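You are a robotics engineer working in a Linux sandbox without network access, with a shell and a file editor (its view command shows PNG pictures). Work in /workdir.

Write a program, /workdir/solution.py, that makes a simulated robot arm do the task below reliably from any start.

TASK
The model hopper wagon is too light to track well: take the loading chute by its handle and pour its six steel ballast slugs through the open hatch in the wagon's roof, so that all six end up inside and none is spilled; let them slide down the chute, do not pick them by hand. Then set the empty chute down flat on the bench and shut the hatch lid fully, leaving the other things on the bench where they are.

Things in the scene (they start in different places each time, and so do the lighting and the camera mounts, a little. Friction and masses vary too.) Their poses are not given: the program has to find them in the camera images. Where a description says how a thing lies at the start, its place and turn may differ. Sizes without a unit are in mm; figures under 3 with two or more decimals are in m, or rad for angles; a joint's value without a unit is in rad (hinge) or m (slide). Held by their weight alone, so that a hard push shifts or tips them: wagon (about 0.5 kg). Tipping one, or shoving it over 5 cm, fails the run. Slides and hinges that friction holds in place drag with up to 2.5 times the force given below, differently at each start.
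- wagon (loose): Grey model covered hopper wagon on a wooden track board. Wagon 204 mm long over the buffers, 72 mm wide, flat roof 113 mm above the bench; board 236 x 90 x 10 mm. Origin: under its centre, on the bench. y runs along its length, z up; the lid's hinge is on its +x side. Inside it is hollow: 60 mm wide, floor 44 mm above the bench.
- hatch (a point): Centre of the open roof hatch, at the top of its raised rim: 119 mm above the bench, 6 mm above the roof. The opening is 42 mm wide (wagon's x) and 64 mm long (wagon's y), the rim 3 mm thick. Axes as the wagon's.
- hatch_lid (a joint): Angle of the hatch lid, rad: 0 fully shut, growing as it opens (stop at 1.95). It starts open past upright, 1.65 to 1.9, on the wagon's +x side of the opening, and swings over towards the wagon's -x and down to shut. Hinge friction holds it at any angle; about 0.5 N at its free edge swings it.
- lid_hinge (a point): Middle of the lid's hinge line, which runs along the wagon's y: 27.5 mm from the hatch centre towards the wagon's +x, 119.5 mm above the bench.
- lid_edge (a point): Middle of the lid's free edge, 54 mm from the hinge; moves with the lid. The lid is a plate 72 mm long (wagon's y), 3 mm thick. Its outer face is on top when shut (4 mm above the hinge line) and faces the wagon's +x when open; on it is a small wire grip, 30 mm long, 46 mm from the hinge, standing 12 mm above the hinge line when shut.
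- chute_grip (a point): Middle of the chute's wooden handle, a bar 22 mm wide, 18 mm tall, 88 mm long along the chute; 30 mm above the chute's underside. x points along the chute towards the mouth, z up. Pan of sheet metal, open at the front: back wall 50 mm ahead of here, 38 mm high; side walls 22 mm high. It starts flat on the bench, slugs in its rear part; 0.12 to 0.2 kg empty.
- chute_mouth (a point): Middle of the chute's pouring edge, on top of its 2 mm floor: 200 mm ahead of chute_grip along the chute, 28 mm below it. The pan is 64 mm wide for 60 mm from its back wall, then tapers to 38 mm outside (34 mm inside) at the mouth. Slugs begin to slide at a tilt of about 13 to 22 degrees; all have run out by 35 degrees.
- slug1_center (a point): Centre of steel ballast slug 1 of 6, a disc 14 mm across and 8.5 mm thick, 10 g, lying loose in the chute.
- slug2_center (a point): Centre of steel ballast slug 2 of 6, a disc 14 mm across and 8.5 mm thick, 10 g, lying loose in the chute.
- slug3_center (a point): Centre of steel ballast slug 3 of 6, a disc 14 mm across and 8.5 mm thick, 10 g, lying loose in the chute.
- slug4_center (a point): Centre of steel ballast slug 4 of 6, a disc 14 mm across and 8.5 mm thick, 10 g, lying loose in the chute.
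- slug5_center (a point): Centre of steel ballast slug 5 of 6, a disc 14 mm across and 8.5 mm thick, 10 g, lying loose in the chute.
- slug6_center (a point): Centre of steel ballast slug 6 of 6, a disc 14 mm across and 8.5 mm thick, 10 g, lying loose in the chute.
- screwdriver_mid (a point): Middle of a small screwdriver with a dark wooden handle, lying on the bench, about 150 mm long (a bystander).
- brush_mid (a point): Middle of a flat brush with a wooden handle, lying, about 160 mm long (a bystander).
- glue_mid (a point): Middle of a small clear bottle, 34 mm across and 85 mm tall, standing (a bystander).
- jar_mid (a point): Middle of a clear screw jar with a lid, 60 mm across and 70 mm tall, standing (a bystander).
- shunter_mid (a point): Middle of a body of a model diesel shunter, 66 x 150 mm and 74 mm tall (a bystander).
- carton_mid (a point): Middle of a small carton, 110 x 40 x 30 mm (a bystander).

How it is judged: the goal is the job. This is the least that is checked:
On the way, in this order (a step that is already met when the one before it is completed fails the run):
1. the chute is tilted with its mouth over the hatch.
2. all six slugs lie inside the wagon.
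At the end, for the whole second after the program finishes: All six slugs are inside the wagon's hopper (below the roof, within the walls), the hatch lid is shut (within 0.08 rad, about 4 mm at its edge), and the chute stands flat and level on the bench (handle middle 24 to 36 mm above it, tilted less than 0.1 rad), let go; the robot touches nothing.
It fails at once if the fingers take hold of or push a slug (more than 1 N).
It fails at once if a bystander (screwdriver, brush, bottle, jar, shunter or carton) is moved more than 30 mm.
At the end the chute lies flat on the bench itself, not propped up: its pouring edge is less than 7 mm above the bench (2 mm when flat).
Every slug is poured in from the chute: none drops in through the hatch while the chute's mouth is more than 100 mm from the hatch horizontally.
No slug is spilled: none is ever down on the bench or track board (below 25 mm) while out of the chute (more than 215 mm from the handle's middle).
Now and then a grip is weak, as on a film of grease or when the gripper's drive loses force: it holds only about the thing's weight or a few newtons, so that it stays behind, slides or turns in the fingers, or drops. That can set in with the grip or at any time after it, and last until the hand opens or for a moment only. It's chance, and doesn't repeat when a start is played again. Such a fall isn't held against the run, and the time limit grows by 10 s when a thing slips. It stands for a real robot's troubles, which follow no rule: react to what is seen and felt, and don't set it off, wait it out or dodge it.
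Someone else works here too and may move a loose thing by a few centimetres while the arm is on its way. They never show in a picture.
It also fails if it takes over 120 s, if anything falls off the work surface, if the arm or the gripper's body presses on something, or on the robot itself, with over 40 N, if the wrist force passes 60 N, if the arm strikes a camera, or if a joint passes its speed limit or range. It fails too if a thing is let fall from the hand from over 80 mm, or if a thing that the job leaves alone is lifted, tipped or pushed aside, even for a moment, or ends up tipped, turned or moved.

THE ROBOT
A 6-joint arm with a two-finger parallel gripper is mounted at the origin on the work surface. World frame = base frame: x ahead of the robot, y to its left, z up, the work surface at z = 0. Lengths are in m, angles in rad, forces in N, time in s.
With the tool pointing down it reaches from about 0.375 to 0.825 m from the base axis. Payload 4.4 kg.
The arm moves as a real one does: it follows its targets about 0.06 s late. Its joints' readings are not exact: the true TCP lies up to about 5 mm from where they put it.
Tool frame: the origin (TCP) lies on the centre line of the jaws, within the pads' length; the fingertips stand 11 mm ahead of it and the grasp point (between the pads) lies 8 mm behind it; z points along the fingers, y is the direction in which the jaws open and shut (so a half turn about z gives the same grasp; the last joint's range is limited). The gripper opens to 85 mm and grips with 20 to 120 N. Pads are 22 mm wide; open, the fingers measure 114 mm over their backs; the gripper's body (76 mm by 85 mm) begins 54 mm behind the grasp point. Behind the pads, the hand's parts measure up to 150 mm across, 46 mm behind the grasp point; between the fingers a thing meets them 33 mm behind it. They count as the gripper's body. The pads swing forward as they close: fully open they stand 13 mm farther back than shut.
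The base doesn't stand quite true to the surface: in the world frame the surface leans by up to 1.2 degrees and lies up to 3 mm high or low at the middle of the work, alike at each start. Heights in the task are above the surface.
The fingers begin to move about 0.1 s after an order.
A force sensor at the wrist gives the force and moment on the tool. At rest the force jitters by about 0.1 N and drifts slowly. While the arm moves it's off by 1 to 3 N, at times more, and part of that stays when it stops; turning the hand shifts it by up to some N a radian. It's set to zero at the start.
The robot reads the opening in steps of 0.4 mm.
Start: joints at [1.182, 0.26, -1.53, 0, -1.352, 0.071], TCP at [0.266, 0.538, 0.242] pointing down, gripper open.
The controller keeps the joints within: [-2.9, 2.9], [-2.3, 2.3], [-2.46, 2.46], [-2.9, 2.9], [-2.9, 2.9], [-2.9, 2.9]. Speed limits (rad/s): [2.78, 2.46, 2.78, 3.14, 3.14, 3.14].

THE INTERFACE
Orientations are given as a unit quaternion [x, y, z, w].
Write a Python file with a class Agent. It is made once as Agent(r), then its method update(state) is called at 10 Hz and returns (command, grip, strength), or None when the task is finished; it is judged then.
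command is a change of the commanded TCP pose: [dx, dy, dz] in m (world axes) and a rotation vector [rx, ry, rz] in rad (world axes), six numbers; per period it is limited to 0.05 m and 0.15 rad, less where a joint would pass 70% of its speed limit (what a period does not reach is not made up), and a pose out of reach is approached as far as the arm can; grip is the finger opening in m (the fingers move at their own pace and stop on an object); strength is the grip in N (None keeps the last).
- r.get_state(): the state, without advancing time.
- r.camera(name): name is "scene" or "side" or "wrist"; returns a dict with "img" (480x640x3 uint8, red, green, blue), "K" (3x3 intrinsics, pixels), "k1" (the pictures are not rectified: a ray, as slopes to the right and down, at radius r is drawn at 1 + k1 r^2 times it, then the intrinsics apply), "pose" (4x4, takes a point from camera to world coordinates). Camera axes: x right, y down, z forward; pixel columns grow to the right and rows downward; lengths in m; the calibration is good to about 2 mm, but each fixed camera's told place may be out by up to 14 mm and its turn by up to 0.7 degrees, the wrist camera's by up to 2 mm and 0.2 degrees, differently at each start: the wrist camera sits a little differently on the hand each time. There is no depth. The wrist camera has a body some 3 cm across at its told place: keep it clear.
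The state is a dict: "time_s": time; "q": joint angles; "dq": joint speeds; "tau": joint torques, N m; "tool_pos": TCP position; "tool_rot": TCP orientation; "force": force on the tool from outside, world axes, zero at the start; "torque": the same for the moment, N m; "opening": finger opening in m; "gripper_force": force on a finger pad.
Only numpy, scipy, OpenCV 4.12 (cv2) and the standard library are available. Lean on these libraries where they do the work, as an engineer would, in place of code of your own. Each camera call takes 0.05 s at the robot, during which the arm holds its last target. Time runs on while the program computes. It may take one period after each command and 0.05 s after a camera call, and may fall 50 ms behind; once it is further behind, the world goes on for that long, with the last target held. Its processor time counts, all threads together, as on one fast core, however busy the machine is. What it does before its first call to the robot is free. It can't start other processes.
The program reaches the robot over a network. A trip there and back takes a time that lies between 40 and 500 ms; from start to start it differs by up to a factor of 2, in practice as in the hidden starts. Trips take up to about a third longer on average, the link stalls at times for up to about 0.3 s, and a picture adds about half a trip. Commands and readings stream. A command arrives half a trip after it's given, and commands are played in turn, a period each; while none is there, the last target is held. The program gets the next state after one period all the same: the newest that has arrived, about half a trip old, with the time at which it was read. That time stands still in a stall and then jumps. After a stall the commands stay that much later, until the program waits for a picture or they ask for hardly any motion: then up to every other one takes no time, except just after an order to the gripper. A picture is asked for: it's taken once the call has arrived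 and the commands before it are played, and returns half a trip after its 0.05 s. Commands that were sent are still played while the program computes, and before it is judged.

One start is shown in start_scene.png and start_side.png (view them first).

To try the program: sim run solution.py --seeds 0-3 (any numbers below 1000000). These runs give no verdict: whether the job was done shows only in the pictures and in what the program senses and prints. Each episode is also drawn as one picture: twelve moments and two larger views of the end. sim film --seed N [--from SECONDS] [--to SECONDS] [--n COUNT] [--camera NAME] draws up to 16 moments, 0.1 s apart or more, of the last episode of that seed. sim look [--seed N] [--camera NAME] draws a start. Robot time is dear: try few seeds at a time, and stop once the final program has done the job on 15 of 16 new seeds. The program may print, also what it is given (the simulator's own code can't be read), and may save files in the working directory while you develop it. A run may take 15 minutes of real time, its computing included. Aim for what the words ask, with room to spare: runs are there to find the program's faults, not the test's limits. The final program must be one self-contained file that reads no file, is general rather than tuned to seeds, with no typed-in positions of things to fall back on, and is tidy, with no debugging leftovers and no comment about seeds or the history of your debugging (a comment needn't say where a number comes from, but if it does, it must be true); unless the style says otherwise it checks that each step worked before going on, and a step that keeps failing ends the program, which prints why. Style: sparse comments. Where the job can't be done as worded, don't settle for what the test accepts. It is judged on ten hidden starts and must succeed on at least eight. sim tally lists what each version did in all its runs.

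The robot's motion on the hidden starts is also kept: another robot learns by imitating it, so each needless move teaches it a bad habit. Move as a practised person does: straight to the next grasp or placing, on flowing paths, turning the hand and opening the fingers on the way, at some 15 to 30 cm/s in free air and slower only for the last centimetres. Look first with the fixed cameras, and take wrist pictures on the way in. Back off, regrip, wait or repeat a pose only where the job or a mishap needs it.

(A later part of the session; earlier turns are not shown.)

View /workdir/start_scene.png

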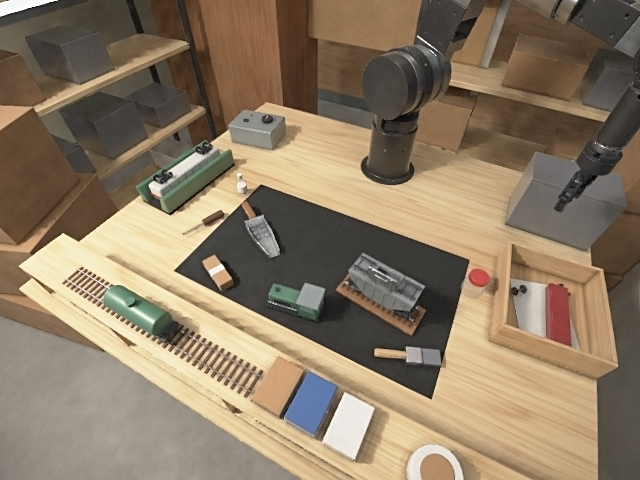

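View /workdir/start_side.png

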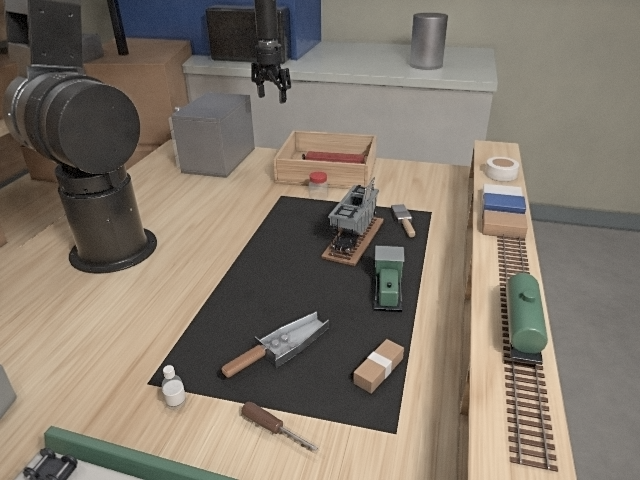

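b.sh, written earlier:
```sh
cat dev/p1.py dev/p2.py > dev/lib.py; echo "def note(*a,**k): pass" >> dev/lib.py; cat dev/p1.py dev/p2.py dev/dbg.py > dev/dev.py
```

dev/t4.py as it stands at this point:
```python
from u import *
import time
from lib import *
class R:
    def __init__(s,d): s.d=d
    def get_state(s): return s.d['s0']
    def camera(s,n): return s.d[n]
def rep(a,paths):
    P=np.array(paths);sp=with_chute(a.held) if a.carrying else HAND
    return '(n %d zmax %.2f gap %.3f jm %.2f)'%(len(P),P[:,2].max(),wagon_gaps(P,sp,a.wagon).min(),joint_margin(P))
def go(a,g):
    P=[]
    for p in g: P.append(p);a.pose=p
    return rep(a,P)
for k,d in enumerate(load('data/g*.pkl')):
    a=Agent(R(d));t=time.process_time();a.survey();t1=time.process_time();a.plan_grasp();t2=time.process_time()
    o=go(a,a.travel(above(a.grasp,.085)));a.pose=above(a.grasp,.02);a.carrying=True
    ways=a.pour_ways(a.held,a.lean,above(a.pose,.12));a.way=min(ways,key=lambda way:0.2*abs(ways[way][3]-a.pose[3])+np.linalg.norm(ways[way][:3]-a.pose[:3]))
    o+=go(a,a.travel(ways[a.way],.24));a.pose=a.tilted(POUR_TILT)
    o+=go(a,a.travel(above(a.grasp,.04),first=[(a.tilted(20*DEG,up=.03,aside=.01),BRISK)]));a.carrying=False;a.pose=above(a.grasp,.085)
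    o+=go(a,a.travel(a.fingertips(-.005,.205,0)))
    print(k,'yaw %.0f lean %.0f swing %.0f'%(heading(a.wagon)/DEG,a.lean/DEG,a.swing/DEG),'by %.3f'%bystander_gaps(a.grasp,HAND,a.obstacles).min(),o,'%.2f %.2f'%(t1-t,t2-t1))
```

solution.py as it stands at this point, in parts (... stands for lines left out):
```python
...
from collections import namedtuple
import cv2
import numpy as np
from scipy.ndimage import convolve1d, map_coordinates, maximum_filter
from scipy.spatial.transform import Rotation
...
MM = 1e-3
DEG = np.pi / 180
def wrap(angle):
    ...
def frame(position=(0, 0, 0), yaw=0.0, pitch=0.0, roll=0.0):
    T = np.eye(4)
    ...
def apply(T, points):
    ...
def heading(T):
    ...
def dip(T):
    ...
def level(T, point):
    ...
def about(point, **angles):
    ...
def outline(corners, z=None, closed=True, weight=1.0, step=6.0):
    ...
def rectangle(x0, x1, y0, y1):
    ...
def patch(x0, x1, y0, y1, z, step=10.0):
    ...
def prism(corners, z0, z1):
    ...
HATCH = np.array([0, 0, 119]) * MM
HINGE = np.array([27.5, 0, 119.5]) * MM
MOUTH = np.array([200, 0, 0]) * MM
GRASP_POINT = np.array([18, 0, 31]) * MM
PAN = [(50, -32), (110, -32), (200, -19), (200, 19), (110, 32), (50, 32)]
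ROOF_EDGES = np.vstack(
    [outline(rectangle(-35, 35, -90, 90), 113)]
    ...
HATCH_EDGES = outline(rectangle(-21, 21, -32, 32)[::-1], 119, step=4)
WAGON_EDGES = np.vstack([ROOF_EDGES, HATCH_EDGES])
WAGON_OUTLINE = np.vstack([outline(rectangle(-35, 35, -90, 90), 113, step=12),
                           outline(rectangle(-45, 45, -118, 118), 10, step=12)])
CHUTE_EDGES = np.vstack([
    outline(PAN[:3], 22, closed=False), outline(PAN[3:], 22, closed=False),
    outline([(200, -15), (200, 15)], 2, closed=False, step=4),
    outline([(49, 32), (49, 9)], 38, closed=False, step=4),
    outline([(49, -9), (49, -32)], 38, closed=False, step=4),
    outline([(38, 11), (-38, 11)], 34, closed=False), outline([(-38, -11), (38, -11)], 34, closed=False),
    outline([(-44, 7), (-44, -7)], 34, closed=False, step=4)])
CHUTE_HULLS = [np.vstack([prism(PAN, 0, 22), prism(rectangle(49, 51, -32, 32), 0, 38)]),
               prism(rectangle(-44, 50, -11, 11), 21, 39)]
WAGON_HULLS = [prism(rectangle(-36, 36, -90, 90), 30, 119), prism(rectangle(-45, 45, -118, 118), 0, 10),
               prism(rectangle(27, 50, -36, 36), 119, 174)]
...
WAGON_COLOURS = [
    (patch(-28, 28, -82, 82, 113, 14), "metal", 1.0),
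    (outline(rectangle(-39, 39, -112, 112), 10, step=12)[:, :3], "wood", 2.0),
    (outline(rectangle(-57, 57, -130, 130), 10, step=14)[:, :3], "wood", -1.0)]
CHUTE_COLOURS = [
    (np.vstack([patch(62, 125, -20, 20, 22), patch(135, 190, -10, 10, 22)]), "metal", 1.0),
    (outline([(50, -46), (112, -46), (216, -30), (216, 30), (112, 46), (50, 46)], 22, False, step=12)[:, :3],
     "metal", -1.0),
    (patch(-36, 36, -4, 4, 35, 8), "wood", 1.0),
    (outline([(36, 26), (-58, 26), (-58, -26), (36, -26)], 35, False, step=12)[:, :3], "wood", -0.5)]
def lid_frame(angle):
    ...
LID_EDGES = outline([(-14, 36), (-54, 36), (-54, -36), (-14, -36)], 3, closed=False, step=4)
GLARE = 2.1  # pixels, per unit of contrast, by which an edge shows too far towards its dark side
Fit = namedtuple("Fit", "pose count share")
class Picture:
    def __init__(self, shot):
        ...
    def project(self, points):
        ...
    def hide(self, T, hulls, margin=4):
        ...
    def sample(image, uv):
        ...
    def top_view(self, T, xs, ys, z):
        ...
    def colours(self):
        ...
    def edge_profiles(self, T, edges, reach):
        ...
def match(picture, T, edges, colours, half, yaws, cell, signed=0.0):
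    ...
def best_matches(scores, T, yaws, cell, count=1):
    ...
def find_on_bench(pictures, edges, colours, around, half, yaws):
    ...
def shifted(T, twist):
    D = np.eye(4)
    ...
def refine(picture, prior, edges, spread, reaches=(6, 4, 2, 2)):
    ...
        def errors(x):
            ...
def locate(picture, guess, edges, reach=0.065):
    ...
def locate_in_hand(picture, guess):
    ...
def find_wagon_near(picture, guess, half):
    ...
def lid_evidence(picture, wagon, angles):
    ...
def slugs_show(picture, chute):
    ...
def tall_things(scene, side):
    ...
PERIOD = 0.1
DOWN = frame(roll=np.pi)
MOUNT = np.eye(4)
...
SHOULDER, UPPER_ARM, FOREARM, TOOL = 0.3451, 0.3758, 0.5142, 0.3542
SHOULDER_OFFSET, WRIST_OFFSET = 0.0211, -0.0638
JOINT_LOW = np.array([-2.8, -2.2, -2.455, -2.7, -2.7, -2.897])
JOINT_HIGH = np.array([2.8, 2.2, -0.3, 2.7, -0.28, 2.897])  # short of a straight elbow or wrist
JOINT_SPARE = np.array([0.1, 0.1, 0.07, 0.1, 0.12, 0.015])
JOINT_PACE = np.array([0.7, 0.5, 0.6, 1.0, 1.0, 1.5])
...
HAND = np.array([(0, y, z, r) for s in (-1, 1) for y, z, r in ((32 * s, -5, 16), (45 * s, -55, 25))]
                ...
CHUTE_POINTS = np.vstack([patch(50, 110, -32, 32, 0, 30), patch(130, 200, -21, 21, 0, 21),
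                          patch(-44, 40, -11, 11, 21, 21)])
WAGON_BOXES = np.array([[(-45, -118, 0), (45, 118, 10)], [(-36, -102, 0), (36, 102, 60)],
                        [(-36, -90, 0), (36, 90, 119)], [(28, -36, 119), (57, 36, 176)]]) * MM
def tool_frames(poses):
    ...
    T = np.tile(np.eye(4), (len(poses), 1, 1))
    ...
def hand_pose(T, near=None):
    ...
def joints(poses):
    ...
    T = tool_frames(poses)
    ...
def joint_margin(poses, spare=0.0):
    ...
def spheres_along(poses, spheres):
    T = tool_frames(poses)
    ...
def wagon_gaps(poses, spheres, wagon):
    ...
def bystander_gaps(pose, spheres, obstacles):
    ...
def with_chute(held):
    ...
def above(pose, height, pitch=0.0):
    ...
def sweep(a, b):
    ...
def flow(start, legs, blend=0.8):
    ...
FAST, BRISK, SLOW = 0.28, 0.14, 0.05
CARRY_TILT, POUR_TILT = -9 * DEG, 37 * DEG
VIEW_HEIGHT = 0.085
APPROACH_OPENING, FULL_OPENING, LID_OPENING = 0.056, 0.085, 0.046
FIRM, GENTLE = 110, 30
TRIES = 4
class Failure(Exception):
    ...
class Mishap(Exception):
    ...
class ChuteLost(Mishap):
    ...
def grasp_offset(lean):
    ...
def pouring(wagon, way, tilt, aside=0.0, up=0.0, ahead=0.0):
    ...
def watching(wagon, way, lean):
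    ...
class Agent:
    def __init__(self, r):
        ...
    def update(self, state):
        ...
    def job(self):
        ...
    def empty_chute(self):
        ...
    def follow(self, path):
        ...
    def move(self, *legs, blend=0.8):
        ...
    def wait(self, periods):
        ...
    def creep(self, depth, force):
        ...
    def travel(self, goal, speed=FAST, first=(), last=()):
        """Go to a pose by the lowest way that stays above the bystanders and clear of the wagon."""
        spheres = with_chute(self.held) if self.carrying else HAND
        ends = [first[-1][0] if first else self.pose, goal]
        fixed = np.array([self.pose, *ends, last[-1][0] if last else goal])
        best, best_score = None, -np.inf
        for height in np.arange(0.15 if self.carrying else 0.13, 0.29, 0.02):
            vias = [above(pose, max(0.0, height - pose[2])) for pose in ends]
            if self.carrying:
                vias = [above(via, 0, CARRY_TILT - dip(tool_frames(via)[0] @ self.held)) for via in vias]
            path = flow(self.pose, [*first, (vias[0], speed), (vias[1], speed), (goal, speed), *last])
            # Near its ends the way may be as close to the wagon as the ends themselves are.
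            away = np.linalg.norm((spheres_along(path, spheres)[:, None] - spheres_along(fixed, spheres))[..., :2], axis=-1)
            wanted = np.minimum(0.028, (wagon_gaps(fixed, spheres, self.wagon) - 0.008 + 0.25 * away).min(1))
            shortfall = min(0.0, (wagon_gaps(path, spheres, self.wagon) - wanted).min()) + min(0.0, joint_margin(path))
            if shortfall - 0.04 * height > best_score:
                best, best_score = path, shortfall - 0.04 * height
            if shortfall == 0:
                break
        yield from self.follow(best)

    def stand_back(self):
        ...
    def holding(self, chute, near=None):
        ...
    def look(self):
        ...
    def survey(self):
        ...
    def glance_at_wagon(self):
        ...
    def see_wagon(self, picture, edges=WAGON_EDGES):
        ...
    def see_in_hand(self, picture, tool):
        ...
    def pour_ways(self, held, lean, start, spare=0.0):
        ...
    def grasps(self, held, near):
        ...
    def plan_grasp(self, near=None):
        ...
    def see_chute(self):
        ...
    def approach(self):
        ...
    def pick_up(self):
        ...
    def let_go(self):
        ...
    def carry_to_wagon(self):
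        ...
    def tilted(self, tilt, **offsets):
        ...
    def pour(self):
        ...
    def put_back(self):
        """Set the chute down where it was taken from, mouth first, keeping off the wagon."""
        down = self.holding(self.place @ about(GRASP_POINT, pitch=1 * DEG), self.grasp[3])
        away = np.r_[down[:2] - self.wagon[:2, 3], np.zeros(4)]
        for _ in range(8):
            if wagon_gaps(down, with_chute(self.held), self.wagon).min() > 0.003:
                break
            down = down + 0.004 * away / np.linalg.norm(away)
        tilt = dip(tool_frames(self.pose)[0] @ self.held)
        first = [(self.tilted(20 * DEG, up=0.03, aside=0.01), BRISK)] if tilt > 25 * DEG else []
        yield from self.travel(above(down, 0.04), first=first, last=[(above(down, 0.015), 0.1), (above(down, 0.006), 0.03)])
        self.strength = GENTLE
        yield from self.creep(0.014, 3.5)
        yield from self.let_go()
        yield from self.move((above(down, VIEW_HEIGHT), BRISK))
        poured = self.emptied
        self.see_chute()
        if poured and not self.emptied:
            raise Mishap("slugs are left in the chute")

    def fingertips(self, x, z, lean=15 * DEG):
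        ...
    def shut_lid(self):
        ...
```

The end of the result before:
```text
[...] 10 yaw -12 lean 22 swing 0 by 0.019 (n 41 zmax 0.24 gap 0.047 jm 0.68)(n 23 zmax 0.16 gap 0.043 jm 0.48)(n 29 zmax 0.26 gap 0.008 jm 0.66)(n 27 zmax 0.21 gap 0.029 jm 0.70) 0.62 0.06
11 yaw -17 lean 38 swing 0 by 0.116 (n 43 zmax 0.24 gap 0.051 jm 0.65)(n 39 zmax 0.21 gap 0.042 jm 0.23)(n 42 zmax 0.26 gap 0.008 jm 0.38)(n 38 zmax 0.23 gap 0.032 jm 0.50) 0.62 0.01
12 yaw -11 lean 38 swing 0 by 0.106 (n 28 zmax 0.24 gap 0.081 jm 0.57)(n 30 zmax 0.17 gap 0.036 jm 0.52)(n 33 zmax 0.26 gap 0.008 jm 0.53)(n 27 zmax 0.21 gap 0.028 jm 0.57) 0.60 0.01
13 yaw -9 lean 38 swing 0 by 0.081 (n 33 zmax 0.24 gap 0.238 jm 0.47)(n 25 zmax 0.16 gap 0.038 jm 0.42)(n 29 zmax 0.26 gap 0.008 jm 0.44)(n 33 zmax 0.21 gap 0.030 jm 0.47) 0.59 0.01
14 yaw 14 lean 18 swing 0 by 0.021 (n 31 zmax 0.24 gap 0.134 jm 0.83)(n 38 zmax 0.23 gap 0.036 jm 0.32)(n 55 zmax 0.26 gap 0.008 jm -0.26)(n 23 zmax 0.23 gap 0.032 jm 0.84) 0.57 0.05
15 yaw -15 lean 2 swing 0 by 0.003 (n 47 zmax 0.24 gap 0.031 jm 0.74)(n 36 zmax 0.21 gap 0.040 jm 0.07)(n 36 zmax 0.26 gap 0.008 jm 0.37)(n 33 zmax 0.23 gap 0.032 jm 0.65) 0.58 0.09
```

```bash
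cd /workdir; cat > dev/t8.py <<'E'
exec(open('dev/t4.py').read().split('for k,d in')[0])
np.set_printoptions(precision=2,suppress=True,linewidth=200)
d=load('data/g*.pkl')[14];a=Agent(R(d));a.survey();a.plan_grasp();a.pose=above(a.grasp,.02);a.carrying=True
ways=a.pour_ways(a.held,a.lean,above(a.pose,.12));print(a.grasp,ways);a.way=1;a.pose=ways[1];a.pose=a.tilted(POUR_TILT)
P=np.array(list(a.travel(above(a.grasp,.04),first=[(a.tilted(20*DEG,up=.03,aside=.01),BRISK)])));print(np.c_[P,joints(P)][::3])
E
python3 dev/t8.py
```

```text
[ 0.67  0.04  0.02  1.95 -0.31 -0.  ] {-1: array([ 0.47, -0.09,  0.16, -1.25, -0.47, -0.  ]), 1: array([ 0.55, -0.44,  0.16,  1.72, -0.47,  0.  ])}
[[ 0.63 -0.38  0.26  1.72  0.33  0.   -0.35  0.45 -1.33 -0.31 -1.21 -1.98]
 [ 0.63 -0.39  0.25  1.72  0.26  0.   -0.39  0.49 -1.27 -0.24 -1.25 -2.05]
 [ 0.63 -0.4   0.25  1.72  0.12  0.   -0.47  0.59 -1.1  -0.1  -1.38 -2.17]
 [ 0.63 -0.41  0.24  1.72 -0.03  0.   -0.53  0.71 -0.93  0.02 -1.52 -2.26]
 [ 0.63 -0.41  0.24  1.72 -0.16  0.   -0.58  0.82 -0.75  0.12 -1.67 -2.3 ]
 [ 0.63 -0.41  0.24  1.72 -0.27  0.   -0.62  0.94 -0.57  0.2  -1.81 -2.31]
 [ 0.63 -0.41  0.24  1.72 -0.35  0.   -0.64  1.05 -0.4   0.26 -1.93 -2.3 ]
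 [ 0.63 -0.41  0.24  1.72 -0.42  0.   -0.66  1.16 -0.23  0.32 -2.04 -2.28]
 [ 0.63 -0.41  0.24  1.72 -0.46  0.   -0.67  1.28 -0.04  0.36 -2.14 -2.24]
 [ 0.64 -0.39  0.24  1.74 -0.47  0.   -0.65  1.21 -0.16  0.37 -2.09 -2.25]
 [ 0.65 -0.35  0.24  1.76 -0.47  0.   -0.6   1.11 -0.34  0.36 -2.01 -2.25]
 [ 0.67 -0.3   0.23  1.79 -0.47  0.   -0.53  1.01 -0.51  0.36 -1.93 -2.24]
 [ 0.68 -0.22  0.23  1.83 -0.47  0.   -0.43  0.91 -0.67  0.37 -1.85 -2.21]
 [ 0.69 -0.14  0.22  1.87 -0.47  0.   -0.33  0.83 -0.82  0.38 -1.77 -2.17]
 [ 0.68 -0.06  0.22  1.91 -0.47  0.   -0.23  0.75 -0.94  0.4  -1.7  -2.13]
 [ 0.67  0.02  0.2   1.94 -0.46  0.   -0.13  0.69 -1.06  0.4  -1.62 -2.09]
 [ 0.67  0.04  0.15  1.95 -0.4   0.   -0.06  0.68 -1.18  0.36 -1.48 -2.09]
 [ 0.67  0.04  0.08  1.95 -0.33 -0.   -0.03  0.71 -1.26  0.31 -1.33 -2.09]
 [ 0.67  0.04  0.06  1.95 -0.31 -0.   -0.02  0.72 -1.27  0.3  -1.29 -2.08]]
```

```bash
cd /workdir; python3 - <<'E'
s=open('solution.py').read()
s=s.replace("""                vias = [above(via, 0, CARRY_TILT - dip(tool_frames(via)[0] @ self.held)) for via in vias]""","""                tilt = 0.0 if self.emptied else CARRY_TILT
                vias = [above(via, 0, tilt - dip(tool_frames(via)[0] @ self.held)) for via in vias]""")
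s=s.replace("""        tilt = dip(tool_frames(self.pose)[0] @ self.held)
        first = [(self.tilted(20 * DEG, up=0.03, aside=0.01), BRISK)] if tilt > 25 * DEG else []
        yield from self.travel(above(down, 0.04), first=first, last=[(above(down, 0.015), 0.1), (above(down, 0.006), 0.03)])
""","""        first = []
        if dip(tool_frames(self.pose)[0] @ self.held) > 25 * DEG:
            first = [(self.tilted(25 * DEG, up=0.02), BRISK), (self.tilted(0, up=0.04, aside=0.02), FAST)]
        yield from self.travel(above(down, 0.04), first=first,
                               last=[(above(down, 0.015), 0.1), (above(down, 0.006), 0.03)])
""")
open('solution.py','w').write(s)
s=open('dev/t4.py').read().replace("o+=go(a,a.travel(above(a.grasp,.04),first=[(a.tilted(20*DEG,up=.03,aside=.01),BRISK)]))","a.emptied=True;o+=go(a,a.travel(above(a.grasp,.04),first=[(a.tilted(25*DEG,up=.02),BRISK),(a.tilted(0,up=.04,aside=.02),FAST)]))")
open('dev/t4.py','w').write(s)
E
sh dev/b.sh; python3 dev/t4.py | cut -d')' -f3 | paste - - - -; sim run dev/dev.py --seeds 1,9,14,15
```

```text
(n 39 zmax 0.26 gap 0.008 jm 0.03	(n 29 zmax 0.26 gap 0.007 jm 0.19	(n 38 zmax 0.26 gap 0.008 jm 0.29	(n 37 zmax 0.26 gap 0.008 jm 0.33
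(n 36 zmax 0.26 gap 0.008 jm 0.49	(n 30 zmax 0.26 gap 0.008 jm 0.82	(n 33 zmax 0.26 gap 0.008 jm 0.63	(n 41 zmax 0.26 gap 0.008 jm 0.45
(n 42 zmax 0.26 gap 0.008 jm 0.08	(n 34 zmax 0.26 gap 0.008 jm 0.03	(n 26 zmax 0.26 gap 0.008 jm 0.67	(n 43 zmax 0.26 gap 0.008 jm 0.36
(n 35 zmax 0.26 gap 0.008 jm 0.53	(n 26 zmax 0.26 gap 0.008 jm 0.44	(n 45 zmax 0.26 gap 0.008 jm 0.22	(n 34 zmax 0.26 gap 0.005 jm 0.31
seed 1: ran (40.83 s, 1.37 s of it while the program computed)
  peaks (forces smoothed over 0.04 s; joint_speed as a share of its limit): {'wrist_N': 10.29, 'joint_speed': 0.48}
  printed:
    log 8
    0.0 plan 34 0 0.192 0.107
    5.7 chute [639.3 246.5 -1.5 | -114.9 0.2 0.4] 71 0.91 from [650.0 250.0 0.0 | -116.0 0.0 0.0]
    5.7 plan 38 0 0.193 0.108
    7.4 glance [582.9 -108.3 -0.0 | 15.4 -0.0 0.0] 2.76
    9.3 hand [-0.1 0.4 -2.1 | 0.1 0.6 0.1] 54 0.794
    14.0 hand [0.2 0.5 -2.8 | 0.0 0.5 0.1] 57 0.838
    14.0 wagon [579.6 -113.7 0.5 | 15.3 0.0 0.0] 151 0.786 from [583.1 -108.4 -0.0 | 15.4 -0.0 0.0]
    19.0 hand [-0.7 0.5 -2.5 | 0.0 1.6 0.2] 64 0.914 mouth [-0.8 18.1 127.4 | -84.9 38.1 0.1]
    25.3 creep True -4.78 1.88
    27.4 chute [639.8 246.7 -1.5 | -114.9 0.2 0.3] 68 0.944 from [639.0 246.5 -1.5 | -114.9 0.0 0.0]
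    32.2 wagon [576.7 -114.2 -1.1 | 15.1 0.0 0.0] 114 0.675 from [579.6 -113.7 0.5 | 15.3 0.0 0.0]
    37.7 creep True -4.95 2.19
    39.3 wagon [571.5 -100.5 2.9 | 14.8 0.0 0.0] 61 0.48 from [576.7 -114.2 -1.1 | 15.1 0.0 0.0]
    39.3 lid 0.545
    39.3 lid 0.521
    Done: the chute is empty and flat on the bench, and the lid is shut.
seed 9: ran (37.08 s, 1.64 s of it while the program computed)
  peaks (forces smoothed over 0.04 s; joint_speed as a share of its limit): {'wrist_N': 16.6, 'joint_speed': 0.5}; upsets: ['wagon was moved 22 mm at 30.9 s']
  printed:
    log 9
    0.0 plan 26 20 0.318 0.063
    4.7 chute [571.2 246.2 -2.1 | -146.8 0.7 0.4] 76 0.905 from [570.0 255.0 0.0 | -148.0 0.0 0.0]
    4.7 plan 38 20 0.317 0.0599
    7.7 glance [538.7 -225.4 -0.0 | 10.0 -0.0 0.0] 2.51
    9.1 hand [1.7 -0.7 -1.7 | 0.2 -1.0 0.3] 55 0.809
    13.4 hand [1.6 -0.3 -2.7 | -0.0 -1.4 0.5] 52 0.765
    13.4 wagon [536.3 -230.9 1.7 | 9.4 0.0 0.0] 79 0.725 from [539.0 -225.3 -0.0 | 10.0 -0.0 0.0]
    18.3 hand [0.8 -1.5 -1.9 | -0.3 -0.7 0.3] 59 0.881 mouth [18.4 22.4 126.2 | -75.6 38.7 2.6]
    23.1 creep True -1.32 0.408
    25.0 chute [549.2 267.9 -3.1 | -119.5 0.1 0.3] 69 0.92 from [551.7 266.5 -2.3 | -126.8 0.0 0.0]
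    29.4 wagon [537.0 -231.8 -1.2 | 9.0 0.0 0.0] 121 0.699 from [536.3 -230.9 1.7 | 9.4 0.0 0.0]
    34.4 creep True -5.3 1.6
    35.6 wagon [554.9 -236.3 -0.6 | 8.4 0.0 0.0] 94 0.691 from [537.0 -231.8 -1.2 | 9.0 0.0 0.0]
    35.6 lid 0.995
    35.6 lid 0.832
    Done: the chute is empty and flat on the bench, and the lid is shut.
seed 14: ran (39.83 s, 1.78 s of it while the program computed)
  peaks (forces smoothed over 0.04 s; joint_speed as a share of its limit): {'wrist_N': 15.72, 'joint_speed': 0.41}
  printed:
    log 7
    0.0 plan 18 0 0.114 0.0207
    5.1 chute [673.4 10.8 -1.6 | 111.3 0.8 0.1] 74 0.949 from [675.0 25.0 0.0 | 112.0 0.0 0.0]
    5.1 plan 18 0 0.113 0.0209
    6.8 glance [615.0 -250.7 -0.0 | 13.6 0.0 0.0] 2.26
    8.3 hand [-0.7 -1.3 1.9 | 0.1 1.3 0.0] 41 0.976
    12.5 hand [-0.6 -1.4 2.4 | 0.1 1.7 0.1] 38 0.905
    12.5 wagon [604.4 -254.0 -0.9 | 12.1 0.0 0.0] 64 0.703 from [609.9 -250.9 -0.0 | 13.7 0.0 0.0]
    17.3 hand [0.8 -0.5 -7.4 | -0.9 0.4 -0.0] 31 0.674 mouth [2.1 -17.2 126.4 | 83.7 35.7 -0.9]
    26.9 creep True -13.4 4.22
    29.2 chute [674.3 9.6 -1.7 | 112.2 0.8 0.0] 83 0.988 from [673.2 11.2 -1.9 | 111.3 0.0 0.0]
    31.9 wagon [602.5 -256.6 0.2 | 11.8 0.0 0.0] 114 0.695 from [604.4 -254.0 -0.9 | 12.1 0.0 0.0]
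    37.0 creep True -5.07 1.8
    38.4 wagon [601.6 -257.1 0.1 | 11.7 0.0 0.0] 70 0.547 from [602.5 -256.6 0.2 | 11.8 0.0 0.0]
    38.4 lid 0.908
    38.4 lid 0.812
    Done: the chute is empty and flat on the bench, and the lid is shut.
seed 15: ran (41.82 s, 1.61 s of it while the program computed)
  peaks (forces smoothed over 0.04 s; joint_speed as a share of its limit): {'wrist_N': 22.61, 'joint_speed': 0.35}
  printed:
    log 10
    0.0 plan 2 0 0.395 0.00344
    6.9 chute [439.8 -385.0 -1.3 | 50.8 0.2 -0.3] 58 0.866 from [445.0 -370.0 0.0 | 52.0 0.0 0.0]
    6.9 plan 2 0 0.396 0.00443
    8.7 glance [462.1 195.0 -0.0 | -14.7 0.0 0.0] 2.99
    10.7 hand [0.6 0.9 0.1 | -0.2 0.6 -0.1] 34 0.944
    14.8 hand [0.6 0.7 -0.9 | -0.2 0.2 -0.1] 29 0.806
    14.8 wagon [439.1 140.2 -3.7 | -15.8 0.0 0.0] 47 0.348 from [461.5 194.8 -0.0 | -14.9 0.0 0.0]
    14.8 glance [461.5 194.8 -0.0 | -14.9 0.0 0.0] 2.93
    16.5 hand [0.6 0.6 -1.3 | -0.2 0.1 -0.1] 28 0.778
    16.5 wagon [456.9 204.6 -3.7 | -15.4 0.0 0.0] 43 0.597 from [461.3 194.8 -0.0 | -15.2 0.0 0.0]
    21.6 hand [-0.1 1.0 -0.4 | -0.0 1.9 -0.1] 30 0.833 mouth [-2.2 -18.5 125.7 | 85.2 38.8 0.2]
    27.4 creep True -3.52 1.7
    29.4 chute [439.0 -385.7 -1.3 | 50.6 0.3 -0.1] 58 0.853 from [439.7 -384.9 -1.4 | 50.8 0.0 0.0]
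    33.3 wagon [459.8 204.9 -4.6 | -16.2 0.0 0.0] 116 0.667 from [456.9 204.6 -3.7 | -15.4 0.0 0.0]
    38.9 creep True -5.6 2.28
    40.3 wagon [460.2 206.3 -3.6 | -15.8 0.0 0.0] 73 0.57 from [459.8 204.9 -4.6 | -16.2 0.0 0.0]
    40.3 lid 1
    40.3 lid 0.828
    Done: the chute is empty and flat on the bench, and the lid is shut.
seed 1 drawn, picture: /workdir/pics/film_29_1.png
seed 9 drawn, picture: /workdir/pics/film_29_9.png
seed 14 drawn, picture: /workdir/pics/film_29_14.png
seed 15 drawn, picture: /workdir/pics/film_29_15.png
4 run
```

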